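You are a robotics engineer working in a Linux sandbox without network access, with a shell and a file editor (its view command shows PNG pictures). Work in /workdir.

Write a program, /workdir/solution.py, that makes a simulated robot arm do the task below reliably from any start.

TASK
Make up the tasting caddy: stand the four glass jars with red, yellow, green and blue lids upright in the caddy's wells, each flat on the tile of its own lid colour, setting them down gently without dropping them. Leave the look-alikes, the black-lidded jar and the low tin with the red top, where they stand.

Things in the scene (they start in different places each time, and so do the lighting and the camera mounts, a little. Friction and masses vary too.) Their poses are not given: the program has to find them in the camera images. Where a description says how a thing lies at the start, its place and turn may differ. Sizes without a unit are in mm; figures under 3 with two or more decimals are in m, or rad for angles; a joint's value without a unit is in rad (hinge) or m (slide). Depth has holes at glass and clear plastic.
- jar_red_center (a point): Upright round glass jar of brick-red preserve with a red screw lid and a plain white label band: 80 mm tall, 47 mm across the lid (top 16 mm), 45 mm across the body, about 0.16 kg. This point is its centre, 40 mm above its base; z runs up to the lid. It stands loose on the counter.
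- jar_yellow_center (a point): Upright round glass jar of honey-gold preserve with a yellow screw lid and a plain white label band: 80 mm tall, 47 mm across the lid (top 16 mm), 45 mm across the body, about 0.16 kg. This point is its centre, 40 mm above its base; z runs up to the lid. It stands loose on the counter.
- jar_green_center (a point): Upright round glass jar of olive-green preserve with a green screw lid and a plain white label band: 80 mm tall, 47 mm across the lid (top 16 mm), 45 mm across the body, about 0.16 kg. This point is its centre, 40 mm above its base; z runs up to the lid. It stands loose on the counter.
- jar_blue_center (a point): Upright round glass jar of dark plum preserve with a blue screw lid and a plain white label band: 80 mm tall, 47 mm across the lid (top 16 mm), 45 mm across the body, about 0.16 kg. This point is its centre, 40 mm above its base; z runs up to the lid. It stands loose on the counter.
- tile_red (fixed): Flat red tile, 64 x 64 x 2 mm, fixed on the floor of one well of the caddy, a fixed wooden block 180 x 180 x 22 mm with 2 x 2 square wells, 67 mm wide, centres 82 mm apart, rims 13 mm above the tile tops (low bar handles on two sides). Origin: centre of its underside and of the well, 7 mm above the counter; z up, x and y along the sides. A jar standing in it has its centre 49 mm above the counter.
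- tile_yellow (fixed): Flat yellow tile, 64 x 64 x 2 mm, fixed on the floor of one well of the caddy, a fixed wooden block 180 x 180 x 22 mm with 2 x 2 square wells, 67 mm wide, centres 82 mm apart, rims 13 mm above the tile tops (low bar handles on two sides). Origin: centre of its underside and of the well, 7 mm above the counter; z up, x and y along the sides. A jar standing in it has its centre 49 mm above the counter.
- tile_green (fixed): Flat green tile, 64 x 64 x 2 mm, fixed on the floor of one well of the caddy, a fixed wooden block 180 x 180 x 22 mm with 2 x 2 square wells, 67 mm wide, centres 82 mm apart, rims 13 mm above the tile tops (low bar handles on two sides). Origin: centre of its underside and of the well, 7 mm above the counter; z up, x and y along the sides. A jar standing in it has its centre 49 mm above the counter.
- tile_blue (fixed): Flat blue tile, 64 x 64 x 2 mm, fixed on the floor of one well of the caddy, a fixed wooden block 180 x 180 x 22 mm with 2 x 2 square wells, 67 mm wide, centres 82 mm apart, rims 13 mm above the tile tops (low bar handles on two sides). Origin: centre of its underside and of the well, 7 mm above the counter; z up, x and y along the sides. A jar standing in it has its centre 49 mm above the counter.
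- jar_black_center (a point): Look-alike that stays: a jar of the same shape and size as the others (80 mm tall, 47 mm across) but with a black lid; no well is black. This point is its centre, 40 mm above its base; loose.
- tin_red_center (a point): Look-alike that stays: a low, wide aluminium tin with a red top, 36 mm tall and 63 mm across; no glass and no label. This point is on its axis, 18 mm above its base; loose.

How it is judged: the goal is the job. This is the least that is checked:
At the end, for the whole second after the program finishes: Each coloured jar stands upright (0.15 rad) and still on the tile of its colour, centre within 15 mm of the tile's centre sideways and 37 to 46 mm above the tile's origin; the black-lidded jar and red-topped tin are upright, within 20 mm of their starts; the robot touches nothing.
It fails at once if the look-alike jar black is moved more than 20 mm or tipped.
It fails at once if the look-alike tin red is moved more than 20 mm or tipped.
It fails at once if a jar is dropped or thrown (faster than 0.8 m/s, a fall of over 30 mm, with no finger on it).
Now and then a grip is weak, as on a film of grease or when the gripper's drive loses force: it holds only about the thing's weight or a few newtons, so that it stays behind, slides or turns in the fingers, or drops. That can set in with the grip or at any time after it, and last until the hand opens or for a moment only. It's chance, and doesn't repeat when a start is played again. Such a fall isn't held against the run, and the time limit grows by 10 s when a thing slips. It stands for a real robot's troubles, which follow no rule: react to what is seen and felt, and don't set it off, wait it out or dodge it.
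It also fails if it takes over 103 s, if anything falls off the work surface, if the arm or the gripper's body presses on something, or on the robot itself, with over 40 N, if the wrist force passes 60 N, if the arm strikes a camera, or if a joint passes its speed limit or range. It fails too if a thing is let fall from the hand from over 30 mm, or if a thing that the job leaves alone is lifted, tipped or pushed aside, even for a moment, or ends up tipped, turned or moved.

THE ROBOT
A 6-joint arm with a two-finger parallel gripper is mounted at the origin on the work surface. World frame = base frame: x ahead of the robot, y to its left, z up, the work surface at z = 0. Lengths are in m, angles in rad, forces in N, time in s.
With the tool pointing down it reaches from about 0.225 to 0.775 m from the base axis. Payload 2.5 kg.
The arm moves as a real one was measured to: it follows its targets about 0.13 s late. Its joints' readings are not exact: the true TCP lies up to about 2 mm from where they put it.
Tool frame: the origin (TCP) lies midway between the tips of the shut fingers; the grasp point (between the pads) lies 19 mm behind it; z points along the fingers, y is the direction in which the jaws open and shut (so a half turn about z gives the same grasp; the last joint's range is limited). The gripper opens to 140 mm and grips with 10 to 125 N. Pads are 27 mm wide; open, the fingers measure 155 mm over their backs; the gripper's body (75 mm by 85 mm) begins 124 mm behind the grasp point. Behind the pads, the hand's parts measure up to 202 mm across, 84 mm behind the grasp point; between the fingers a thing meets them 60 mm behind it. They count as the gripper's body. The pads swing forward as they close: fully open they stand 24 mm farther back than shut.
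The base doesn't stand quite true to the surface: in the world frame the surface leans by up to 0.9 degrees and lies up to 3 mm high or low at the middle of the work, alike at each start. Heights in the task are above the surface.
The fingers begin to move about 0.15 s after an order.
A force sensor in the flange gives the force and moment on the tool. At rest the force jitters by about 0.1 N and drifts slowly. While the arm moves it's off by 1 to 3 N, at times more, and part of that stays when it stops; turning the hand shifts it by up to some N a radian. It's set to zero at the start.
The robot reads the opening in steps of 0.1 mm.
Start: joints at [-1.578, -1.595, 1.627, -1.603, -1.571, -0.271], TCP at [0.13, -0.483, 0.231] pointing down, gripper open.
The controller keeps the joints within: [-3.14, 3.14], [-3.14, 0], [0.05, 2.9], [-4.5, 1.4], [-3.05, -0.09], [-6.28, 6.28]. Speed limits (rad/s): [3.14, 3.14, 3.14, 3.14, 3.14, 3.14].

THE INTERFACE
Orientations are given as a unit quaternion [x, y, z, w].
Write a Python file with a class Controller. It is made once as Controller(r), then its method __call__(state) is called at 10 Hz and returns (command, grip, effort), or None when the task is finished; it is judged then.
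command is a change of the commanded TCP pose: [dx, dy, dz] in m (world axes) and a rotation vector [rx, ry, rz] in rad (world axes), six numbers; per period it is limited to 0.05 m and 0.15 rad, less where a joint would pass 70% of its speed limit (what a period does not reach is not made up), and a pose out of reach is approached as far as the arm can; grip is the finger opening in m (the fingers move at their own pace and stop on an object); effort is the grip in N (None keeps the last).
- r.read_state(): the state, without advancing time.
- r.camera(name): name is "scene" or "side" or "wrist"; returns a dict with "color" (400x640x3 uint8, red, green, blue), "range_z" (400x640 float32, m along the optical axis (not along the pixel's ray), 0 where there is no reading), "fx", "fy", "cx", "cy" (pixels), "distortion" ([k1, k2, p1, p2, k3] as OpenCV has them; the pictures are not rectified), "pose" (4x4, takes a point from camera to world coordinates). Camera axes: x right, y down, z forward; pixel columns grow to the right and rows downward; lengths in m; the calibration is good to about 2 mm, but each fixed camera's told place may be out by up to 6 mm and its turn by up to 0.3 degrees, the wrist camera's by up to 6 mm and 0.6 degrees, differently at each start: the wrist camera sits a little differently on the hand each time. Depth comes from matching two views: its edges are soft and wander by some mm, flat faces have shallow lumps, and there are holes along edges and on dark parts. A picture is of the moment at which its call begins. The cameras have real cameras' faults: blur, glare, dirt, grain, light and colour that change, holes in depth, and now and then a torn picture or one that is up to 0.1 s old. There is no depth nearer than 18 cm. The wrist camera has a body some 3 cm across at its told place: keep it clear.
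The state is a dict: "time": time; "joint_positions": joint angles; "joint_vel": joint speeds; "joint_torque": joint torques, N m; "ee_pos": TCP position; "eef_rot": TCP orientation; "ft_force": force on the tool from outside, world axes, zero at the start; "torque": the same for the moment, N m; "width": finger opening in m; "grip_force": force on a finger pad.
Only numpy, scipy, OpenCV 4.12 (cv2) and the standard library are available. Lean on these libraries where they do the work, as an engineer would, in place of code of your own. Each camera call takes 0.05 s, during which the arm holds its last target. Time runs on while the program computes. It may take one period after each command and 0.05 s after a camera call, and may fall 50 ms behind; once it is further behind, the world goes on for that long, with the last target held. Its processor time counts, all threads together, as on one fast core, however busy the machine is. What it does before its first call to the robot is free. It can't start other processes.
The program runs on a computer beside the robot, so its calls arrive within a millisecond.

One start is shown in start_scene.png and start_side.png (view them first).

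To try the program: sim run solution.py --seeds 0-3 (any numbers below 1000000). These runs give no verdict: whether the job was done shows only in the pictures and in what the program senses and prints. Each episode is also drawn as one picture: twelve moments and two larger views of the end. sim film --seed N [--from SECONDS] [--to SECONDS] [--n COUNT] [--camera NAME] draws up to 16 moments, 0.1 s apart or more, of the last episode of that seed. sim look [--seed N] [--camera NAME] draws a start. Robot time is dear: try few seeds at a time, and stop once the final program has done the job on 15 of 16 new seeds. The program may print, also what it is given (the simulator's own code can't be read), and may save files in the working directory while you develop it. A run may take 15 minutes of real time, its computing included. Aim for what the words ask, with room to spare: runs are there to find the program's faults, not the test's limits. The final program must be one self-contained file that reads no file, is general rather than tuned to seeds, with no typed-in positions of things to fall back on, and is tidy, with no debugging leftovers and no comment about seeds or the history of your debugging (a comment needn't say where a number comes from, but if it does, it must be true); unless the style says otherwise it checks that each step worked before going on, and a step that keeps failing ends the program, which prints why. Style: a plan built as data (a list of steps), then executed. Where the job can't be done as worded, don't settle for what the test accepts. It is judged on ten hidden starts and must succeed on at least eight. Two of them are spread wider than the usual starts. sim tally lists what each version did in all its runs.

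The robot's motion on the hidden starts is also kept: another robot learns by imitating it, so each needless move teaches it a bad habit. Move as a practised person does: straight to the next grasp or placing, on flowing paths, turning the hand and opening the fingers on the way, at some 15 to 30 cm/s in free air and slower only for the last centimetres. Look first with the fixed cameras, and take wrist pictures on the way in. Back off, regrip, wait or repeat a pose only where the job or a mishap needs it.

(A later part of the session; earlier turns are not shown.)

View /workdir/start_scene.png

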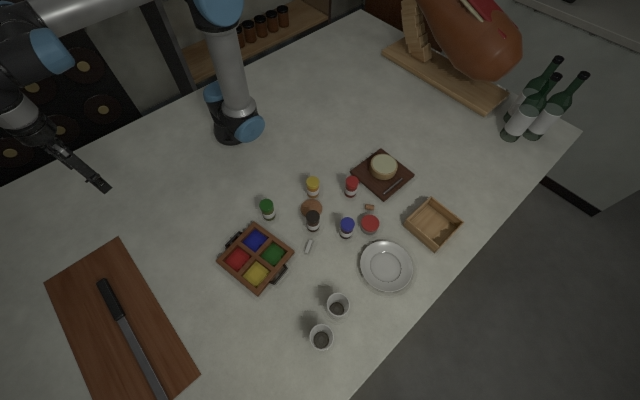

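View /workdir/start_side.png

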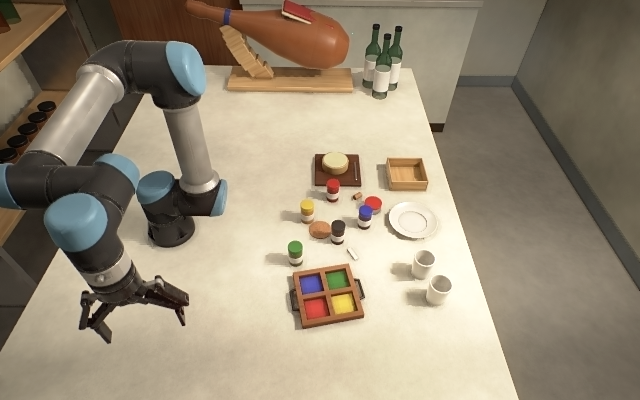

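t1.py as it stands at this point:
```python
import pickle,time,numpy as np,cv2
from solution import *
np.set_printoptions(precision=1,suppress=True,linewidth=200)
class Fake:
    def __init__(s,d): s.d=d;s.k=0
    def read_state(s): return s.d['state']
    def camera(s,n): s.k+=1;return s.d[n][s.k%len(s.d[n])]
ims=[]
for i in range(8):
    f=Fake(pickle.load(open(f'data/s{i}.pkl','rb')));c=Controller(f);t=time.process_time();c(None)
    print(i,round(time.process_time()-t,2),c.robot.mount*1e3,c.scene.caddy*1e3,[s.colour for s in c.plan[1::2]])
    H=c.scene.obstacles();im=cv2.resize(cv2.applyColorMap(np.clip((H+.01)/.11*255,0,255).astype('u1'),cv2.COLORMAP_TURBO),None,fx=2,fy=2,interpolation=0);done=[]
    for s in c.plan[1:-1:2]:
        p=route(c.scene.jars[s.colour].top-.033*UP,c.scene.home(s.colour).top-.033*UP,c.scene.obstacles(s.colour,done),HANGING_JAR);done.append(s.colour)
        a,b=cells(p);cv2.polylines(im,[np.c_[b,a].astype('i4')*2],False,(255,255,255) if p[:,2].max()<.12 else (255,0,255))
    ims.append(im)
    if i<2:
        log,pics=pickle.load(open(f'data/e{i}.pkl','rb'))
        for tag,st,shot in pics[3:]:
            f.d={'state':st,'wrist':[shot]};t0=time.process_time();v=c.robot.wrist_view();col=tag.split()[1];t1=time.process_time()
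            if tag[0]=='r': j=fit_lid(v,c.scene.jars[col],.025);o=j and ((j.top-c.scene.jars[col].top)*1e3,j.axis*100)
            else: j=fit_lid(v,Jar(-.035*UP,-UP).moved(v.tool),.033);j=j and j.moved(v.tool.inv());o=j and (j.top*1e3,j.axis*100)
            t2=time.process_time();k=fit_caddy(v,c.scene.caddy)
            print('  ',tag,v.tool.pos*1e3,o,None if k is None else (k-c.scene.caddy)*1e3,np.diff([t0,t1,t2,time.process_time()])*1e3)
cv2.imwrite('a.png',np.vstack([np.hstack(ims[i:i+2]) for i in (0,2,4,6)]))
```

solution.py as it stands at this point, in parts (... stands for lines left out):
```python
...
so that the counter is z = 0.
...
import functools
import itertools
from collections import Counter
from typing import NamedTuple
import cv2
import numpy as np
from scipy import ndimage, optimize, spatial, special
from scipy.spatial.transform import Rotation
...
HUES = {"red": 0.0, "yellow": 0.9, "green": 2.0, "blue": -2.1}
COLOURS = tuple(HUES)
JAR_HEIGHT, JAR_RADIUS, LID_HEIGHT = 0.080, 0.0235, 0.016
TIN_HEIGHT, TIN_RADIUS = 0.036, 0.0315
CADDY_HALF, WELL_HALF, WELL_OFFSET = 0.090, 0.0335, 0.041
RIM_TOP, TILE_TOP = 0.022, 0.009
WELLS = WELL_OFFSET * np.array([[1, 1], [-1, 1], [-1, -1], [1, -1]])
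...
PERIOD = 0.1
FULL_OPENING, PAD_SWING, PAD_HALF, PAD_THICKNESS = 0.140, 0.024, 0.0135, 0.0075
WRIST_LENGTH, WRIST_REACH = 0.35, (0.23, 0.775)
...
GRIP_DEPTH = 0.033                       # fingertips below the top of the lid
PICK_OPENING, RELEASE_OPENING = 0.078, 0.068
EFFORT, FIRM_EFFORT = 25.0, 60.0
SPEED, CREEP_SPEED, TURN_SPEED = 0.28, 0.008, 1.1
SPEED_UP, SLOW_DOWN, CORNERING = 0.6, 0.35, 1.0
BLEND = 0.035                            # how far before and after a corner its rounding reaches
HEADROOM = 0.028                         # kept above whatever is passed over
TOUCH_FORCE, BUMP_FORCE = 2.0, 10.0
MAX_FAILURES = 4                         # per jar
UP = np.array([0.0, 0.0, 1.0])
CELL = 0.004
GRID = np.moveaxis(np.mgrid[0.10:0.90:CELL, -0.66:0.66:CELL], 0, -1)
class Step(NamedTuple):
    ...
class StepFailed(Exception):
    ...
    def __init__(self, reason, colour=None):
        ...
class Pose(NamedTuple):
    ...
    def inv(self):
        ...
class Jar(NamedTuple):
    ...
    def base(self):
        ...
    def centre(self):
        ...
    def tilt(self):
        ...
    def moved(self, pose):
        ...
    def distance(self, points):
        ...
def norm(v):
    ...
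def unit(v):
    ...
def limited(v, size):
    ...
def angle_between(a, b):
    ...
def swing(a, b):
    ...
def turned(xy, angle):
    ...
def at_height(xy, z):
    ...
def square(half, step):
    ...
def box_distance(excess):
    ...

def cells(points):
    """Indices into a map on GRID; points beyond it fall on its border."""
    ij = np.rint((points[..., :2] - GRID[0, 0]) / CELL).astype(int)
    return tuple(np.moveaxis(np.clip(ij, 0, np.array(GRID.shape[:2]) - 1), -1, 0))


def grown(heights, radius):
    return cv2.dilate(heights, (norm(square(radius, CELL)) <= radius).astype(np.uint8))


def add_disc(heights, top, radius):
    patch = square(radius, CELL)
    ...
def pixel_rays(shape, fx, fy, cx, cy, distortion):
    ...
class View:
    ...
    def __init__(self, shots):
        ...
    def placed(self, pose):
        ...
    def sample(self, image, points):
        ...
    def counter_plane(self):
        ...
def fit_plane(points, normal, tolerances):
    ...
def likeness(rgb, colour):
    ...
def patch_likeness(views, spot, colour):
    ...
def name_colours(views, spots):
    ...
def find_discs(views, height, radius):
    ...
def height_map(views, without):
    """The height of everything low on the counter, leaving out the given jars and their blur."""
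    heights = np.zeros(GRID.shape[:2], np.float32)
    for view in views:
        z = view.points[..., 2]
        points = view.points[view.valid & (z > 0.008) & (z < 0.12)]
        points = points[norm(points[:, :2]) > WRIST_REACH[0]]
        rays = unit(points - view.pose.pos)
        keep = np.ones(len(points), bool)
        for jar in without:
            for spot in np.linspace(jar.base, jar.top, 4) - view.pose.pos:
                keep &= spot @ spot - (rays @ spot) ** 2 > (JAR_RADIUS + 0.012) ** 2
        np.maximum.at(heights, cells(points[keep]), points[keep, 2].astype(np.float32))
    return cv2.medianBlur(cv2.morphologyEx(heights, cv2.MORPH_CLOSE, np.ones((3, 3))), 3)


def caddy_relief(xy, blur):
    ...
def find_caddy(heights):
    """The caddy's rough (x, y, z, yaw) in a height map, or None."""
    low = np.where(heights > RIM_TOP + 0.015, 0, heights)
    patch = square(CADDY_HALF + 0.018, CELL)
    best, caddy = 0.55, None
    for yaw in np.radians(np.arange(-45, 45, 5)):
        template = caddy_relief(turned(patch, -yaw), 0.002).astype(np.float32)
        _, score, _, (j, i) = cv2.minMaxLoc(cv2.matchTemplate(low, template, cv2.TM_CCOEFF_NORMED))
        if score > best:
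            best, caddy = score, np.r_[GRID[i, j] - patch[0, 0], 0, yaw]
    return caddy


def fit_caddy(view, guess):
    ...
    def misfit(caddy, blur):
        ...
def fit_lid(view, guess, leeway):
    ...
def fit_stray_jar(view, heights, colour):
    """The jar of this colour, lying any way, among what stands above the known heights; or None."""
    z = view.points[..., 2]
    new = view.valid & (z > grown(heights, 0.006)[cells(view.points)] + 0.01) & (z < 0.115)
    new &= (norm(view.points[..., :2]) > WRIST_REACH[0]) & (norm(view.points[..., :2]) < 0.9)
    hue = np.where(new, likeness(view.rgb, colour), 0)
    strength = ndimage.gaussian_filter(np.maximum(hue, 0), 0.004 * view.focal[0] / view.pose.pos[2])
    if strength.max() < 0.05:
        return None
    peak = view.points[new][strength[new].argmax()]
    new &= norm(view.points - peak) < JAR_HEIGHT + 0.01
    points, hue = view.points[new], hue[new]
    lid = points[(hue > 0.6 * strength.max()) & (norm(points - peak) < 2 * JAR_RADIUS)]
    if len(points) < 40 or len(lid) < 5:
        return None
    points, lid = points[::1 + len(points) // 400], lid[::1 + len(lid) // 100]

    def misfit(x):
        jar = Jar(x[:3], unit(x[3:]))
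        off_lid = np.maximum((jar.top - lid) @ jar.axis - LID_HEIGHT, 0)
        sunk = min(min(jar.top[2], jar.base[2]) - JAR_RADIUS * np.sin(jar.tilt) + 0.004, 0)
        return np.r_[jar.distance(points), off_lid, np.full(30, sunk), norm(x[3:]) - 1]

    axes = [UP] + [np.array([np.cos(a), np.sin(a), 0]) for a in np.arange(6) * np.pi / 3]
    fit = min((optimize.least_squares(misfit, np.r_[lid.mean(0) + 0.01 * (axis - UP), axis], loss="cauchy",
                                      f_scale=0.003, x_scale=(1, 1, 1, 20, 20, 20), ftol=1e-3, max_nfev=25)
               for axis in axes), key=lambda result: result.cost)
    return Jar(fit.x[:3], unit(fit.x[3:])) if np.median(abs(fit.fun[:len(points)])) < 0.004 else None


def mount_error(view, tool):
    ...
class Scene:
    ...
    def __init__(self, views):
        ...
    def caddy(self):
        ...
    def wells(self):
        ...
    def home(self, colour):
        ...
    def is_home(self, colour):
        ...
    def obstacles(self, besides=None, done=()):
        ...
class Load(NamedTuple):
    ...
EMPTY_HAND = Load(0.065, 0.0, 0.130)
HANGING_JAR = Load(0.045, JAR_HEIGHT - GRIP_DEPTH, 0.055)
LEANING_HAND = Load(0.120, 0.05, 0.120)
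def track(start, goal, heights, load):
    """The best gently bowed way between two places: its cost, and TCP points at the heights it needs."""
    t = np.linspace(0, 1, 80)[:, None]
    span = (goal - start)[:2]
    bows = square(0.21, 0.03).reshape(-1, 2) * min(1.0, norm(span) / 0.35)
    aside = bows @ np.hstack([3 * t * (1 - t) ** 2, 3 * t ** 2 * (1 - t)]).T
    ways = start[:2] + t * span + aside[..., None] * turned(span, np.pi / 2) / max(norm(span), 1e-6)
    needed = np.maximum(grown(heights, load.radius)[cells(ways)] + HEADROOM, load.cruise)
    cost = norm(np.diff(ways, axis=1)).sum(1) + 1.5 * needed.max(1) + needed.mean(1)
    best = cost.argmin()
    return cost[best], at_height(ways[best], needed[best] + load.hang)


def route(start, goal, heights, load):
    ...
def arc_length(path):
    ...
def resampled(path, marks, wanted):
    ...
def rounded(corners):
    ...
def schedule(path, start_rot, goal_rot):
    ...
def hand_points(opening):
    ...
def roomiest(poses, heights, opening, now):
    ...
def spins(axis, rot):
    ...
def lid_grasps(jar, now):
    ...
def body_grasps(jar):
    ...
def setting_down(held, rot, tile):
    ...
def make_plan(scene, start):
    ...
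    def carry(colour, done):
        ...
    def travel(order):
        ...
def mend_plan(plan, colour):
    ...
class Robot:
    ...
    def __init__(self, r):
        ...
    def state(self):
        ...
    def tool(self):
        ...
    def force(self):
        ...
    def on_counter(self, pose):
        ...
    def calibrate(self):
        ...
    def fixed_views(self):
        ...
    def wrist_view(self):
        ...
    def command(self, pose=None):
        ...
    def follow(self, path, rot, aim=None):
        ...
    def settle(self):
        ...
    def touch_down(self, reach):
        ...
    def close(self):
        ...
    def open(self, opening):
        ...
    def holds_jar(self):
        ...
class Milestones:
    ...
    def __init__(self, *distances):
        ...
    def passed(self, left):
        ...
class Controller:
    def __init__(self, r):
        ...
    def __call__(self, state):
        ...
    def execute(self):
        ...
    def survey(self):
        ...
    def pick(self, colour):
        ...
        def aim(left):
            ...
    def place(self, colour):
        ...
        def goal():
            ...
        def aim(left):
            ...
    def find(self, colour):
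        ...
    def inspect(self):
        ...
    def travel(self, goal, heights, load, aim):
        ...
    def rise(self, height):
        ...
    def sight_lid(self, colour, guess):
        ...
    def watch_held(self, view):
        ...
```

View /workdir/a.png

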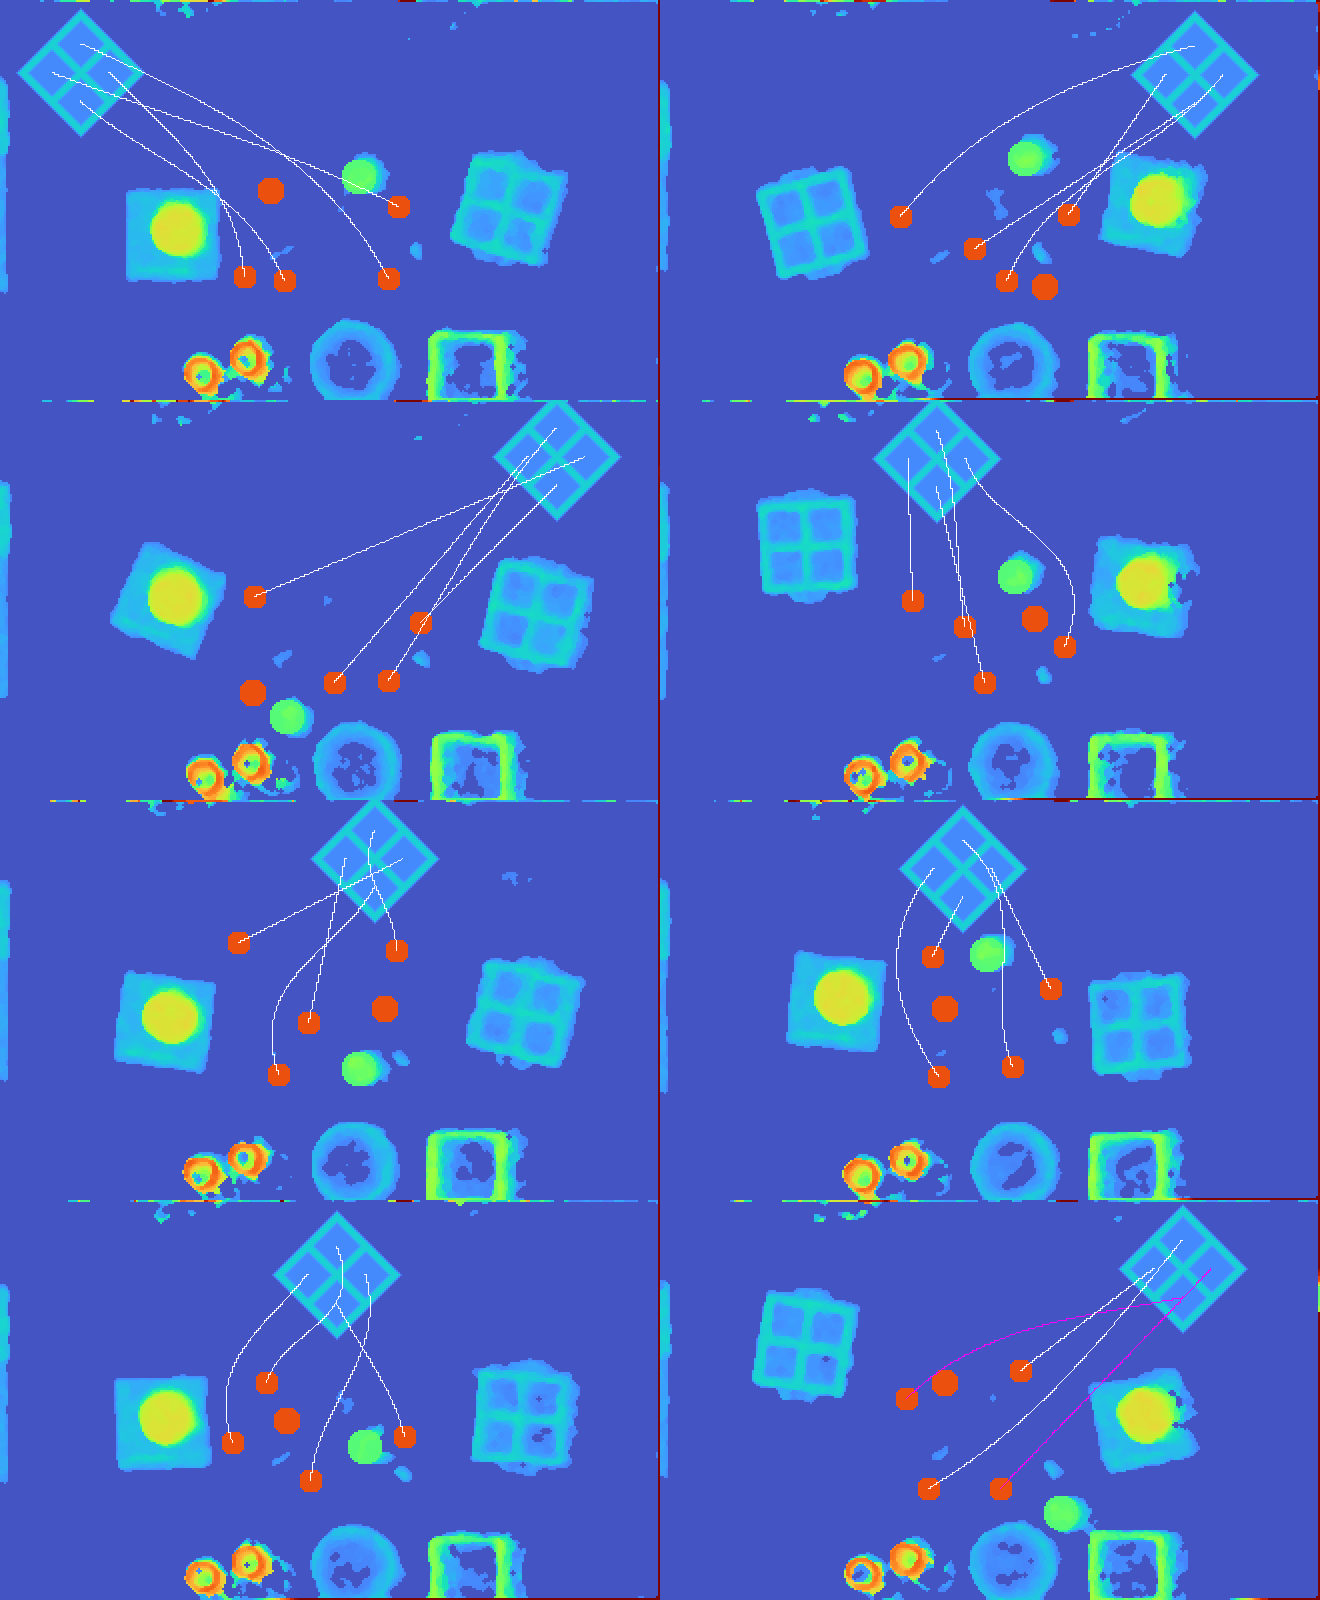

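```bash
cd /workdir; cat > ed.py <<'E'
def ed(*pairs,f='solution.py'):
    s=open(f).read()
    for a,b in zip(pairs[::2],pairs[1::2]):
        assert s.count(a)==1,(s.count(a),a)
        s=s.replace(a,b)
    open(f,'w').write(s)
E
python3 - <<'E'
from ed import ed
ed("""        _, score, _, (j, i) = cv2.minMaxLoc(cv2.matchTemplate(low, template, cv2.TM_CCOEFF_NORMED))
""","""        bulky = cv2.matchTemplate(low, template, cv2.TM_CCORR) > 0.6 * (template ** 2).sum()
        _, score, _, (j, i) = cv2.minMaxLoc(bulky * cv2.matchTemplate(low, template, cv2.TM_CCOEFF_NORMED))
""",
"""        points = points[norm(points[:, :2]) > WRIST_REACH[0]]
""","""        points = points[in_work_area(points)]
""",
"""    new &= (norm(view.points[..., :2]) > WRIST_REACH[0]) & (norm(view.points[..., :2]) < 0.9)
""","""    new &= in_work_area(view.points)
""",
"def grown(","""def in_work_area(points):
    xy = points[..., :2]
    return ((xy > GRID[0, 0]) & (xy < GRID[-1, -1])).all(-1) & (norm(xy) > WRIST_REACH[0])


def grown(""",
"""    cost = norm(np.diff(ways, axis=1)).sum(1) + 1.5 * needed.max(1) + needed.mean(1)
""","""    over_things = needed[:, 1:] > load.cruise + 0.005
    cost = (norm(np.diff(ways, axis=1)) * (1 + over_things)).sum(1) + 1.5 * needed.max(1)
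""")
E
cat >> t1.py <<'E'
import solution
for i in range(8):
    f=Fake(pickle.load(open(f'data/s{i}.pkl','rb')));vs=Robot(f).calibrate();H=height_map(vs,[Jar(l,UP) for l in find_discs(vs,.08,.0235)]);c=find_caddy(H)
    print(i,c*1e3,[(fit_caddy(v,c)-c)*1e3 for v in vs],end=' ')
    low=np.where(H>.037,0,H);S=np.max([(cv2.matchTemplate(low,t,cv2.TM_CCORR)>.6*(t**2).sum())*cv2.matchTemplate(low,t,cv2.TM_CCOEFF_NORMED) for y in np.radians(np.arange(-45,45,5)) for t in [caddy_relief(turned(square(.108,CELL),-y),.002).astype('f4')]],0)
    print(S.max(),S[norm(GRID[27:-27,27:-27]-c[:2])>.15].max())
E
OPENBLAS_NUM_THREADS=1 python3 t1.py | grep -v "None \["
```

View /workdir/a.png

```text
0 0.78 [ 3.9 -1.8  3. ] [ 517.1  354.1    0.  -293.4] ['green', 'red', 'yellow', 'blue', None]
   carry red [536.3 244.  190.1] (array([  0. ,  -0.7, -30.3]), array([  -0.4,    1.6, -100. ])) [ 8.4 -2.8 -4.6 11.2] [14.2 20.6 64.1]
   carry red [547.8 296.1 190.2] (array([  0.7,  -0.8, -30.4]), array([  -0.5,    0.8, -100. ])) [ 8.2 -2.5 -4.5  3.4] [14.5 18.3 49.7]
   carry red [559.1 346.4 186.7] (array([ -0. ,  -0.3, -30.4]), array([  -0.5,    1.4, -100. ])) [ 7.7 -2.7 -4.6  6.3] [12.6 18.  48.4]
   carry red [565.6 377.1 157.4] (array([  0.9,  -0.7, -30.3]), array([  -0.5,    1.2, -100. ])) [ 7.3 -3.2 -4.8  5.1] [14.  18.5 47. ]
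   carry red [566.3 381.  120.2] (array([  0.7,  -0.6, -30.3]), array([  -0.1,    1.3, -100. ])) [ 7.  -3.7 -4.9  5.5] [14.8 19.3 46.2]
   carry red [566.2 381.   91.4] (array([ -0.3,   0.7, -30.2]), array([  -0.7,    1.8, -100. ])) [ 6.6 -3.7 -4.7  2.1] [12.3 14.4 50.7]
   carry red [566.1 381.   71.9] (array([  0.9,  -0.1, -30.3]), array([  -0.9,    1.9, -100. ])) [ 6.3 -3.8 -4.8  2.4] [11.1 16.8 48.7]
   carry red [566.1 380.9  61.9] (array([ -0.1,  -0.3, -30.3]), array([  -0.5,    1.5, -100. ])) [ 6.4 -4.1 -4.7  3.4] [12.2 15.5 47.7]
1 0.76 [3.  3.6 1.8] [ 544.5 -358.     0.   268.4] ['red', 'green', 'yellow', 'blue', None]
   carry red [ 580.4 -269.6  190. ] (array([ -5.7,  -1.2, -34.8]), array([   0.7,   -0.8, -100. ])) [ 1.6 -1.2  0.3  4.1] [11.9 15.3 40.3]
   carry red [ 586.9 -322.8  189.8] (array([ -5.9,   0.1, -34.8]), array([   0.4,   -0.8, -100. ])) [ 1.4 -1.3  0.4  7.1] [13.7 16.1 46.5]
   carry red [ 592.6 -369.2  176.4] (array([ -5.8,  -0.7, -34.8]), array([  -0. ,   -0.8, -100. ])) [ 0.5 -1.1  0.5 12.1] [13.4 16.1 42.6]
   carry red [ 594.2 -384.4  138.8] (array([ -6.5,  -0.9, -34.8]), array([   0.4,   -0.6, -100. ])) [ 0.5 -0.7  0.7  5. ] [13.2 15.9 55.2]
   carry red [ 594.3 -385.   105.1] (array([ -6.1,   0.1, -34.8]), array([  -0.1,   -0.6, -100. ])) [-0.1 -1.   0.7  6.3] [12.9 16.  45.8]
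   carry red [ 594.2 -384.9   80.6] (array([ -6.4,  -0.4, -34.7]), array([  -0.4,   -0.2, -100. ])) [ 0.2 -1.   0.8  7.4] [12.8 15.8 58.1]
   carry red [ 594.1 -384.9   65.8] (array([ -5.4,  -0.7, -34.8]), array([  -0. ,   -0.9, -100. ])) [-0.  -1.1  0.8  4.8] [13.9 15.4 48.8]
   reach yellow [ 548.8 -234.4  159.6] (array([-1.3,  1.9,  0.1]), array([  0.7,   1.2, 100. ])) [ 1.8 -0.2  0.3  5.6] [16.5 14.7 42.1]
   reach yellow [ 536.4 -192.8  144.1] (array([-1. ,  3.3,  0. ]), array([  1.1,  -0.6, 100. ])) [ 1.6 -0.6  0.2  4.3] [12.9 14.5 43.8]
   reach yellow [ 532.4 -180.7  108.3] (array([-2. ,  3.4,  0. ]), array([ -0.7,   0. , 100. ])) [ 2.  -0.7  0.   9.6] [11.8 13.7 49.7]
   reach yellow [ 532.1 -180.1   78.1] (array([-1.8,  2.7,  0.1]), array([ -0.9,  -0.1, 100. ])) [ 1.7 -0.5  0.1  6.1] [12.  17.8 56.4]
   reach yellow [ 532.  -180.    57.7] (array([-1.4,  3.5,  0.2]), array([ -0.7,  -0.1, 100. ])) [ 1.8 -0.7  0.2  8.8] [14.5 17.  49.9]
   reach yellow [ 532.  -180.    47.2] (array([-1.8,  3.4,  0.3]), array([ -0.7,  -0.1, 100. ])) [ 1.8 -0.6  0.3  8.8] [14.5 18.7 50. ]
   carry yellow [ 531.9 -180.    45.4] (array([ -2.9,  -1.1, -35.3]), array([   0. ,   -0.6, -100. ])) [ 1.4 -0.7  0.3  8.7] [13.7 17.3 44.4]
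   carry yellow [ 531.7 -179.9   54.6] (array([ -3.1,  -1.2, -35.2]), array([   0.9,   -0.3, -100. ])) [ 1.4 -0.7  0.3  6.7] [14.3 18.2 43.8]
   carry yellow [ 531.8 -179.9   82.7] (array([ -2.9,  -1.1, -35.2]), array([   0.8,   -0. , -100. ])) [ 1.8 -0.7  0.3  9.5] [13.6 16.6 51.2]
   carry yellow [ 537.9 -196.2  175.4] (array([ -2.9,  -1.1, -35.3]), array([   0.1,   -0.4, -100. ])) [ 2.1 -0.8  0.1  9.1] [14.5 16.1 44.8]
   carry yellow [ 552.6 -241.8  189.7] (array([ -2.9,  -1.1, -35.2]), array([  -0.6,   -0. , -100. ])) [ 1.5 -0.3  0.3  5.6] [15.  15.9 40.3]
2 0.67 [ 4.5 -1.2 -0.3] [ 524.4  407.8    0.  -241.4] ['yellow', 'blue', 'red', 'green', None]
3 0.7 [ 0.3 -0.3  5.1] [ 389.5 -370.     0.    49.9] ['yellow', 'green', 'red', 'blue', None]
4 0.72 [-0.9 -0.6 -3.3] [ 523.4  385.6    0.  -251.6] ['blue', 'green', 'yellow', 'red', None]
5 0.7 [-4.2 -1.5 -0.9] [547.6 293.8   0.   82.1] ['blue', 'green', 'yellow', 'red', None]
6 0.74 [ 0.9 -2.1  5.7] [532.7 381.4   0.  -72.7] ['blue', 'green', 'yellow', 'red', None]
7 0.65 [1.2 0.9 3.6] [ 387.8 -372.7    0.  -157.7] ['blue', 'green', 'yellow', 'red', None]
Traceback (most recent call last):
  File "/workdir/t1.py", line 29, in <module>
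    print(i,c*1e3,[(fit_caddy(v,c)-c)*1e3 for v in vs],end=' ')
                    ~~~~~~~~~~~~~~^~
TypeError: unsupported operand type(s) for -: 'NoneType' and 'float'
```

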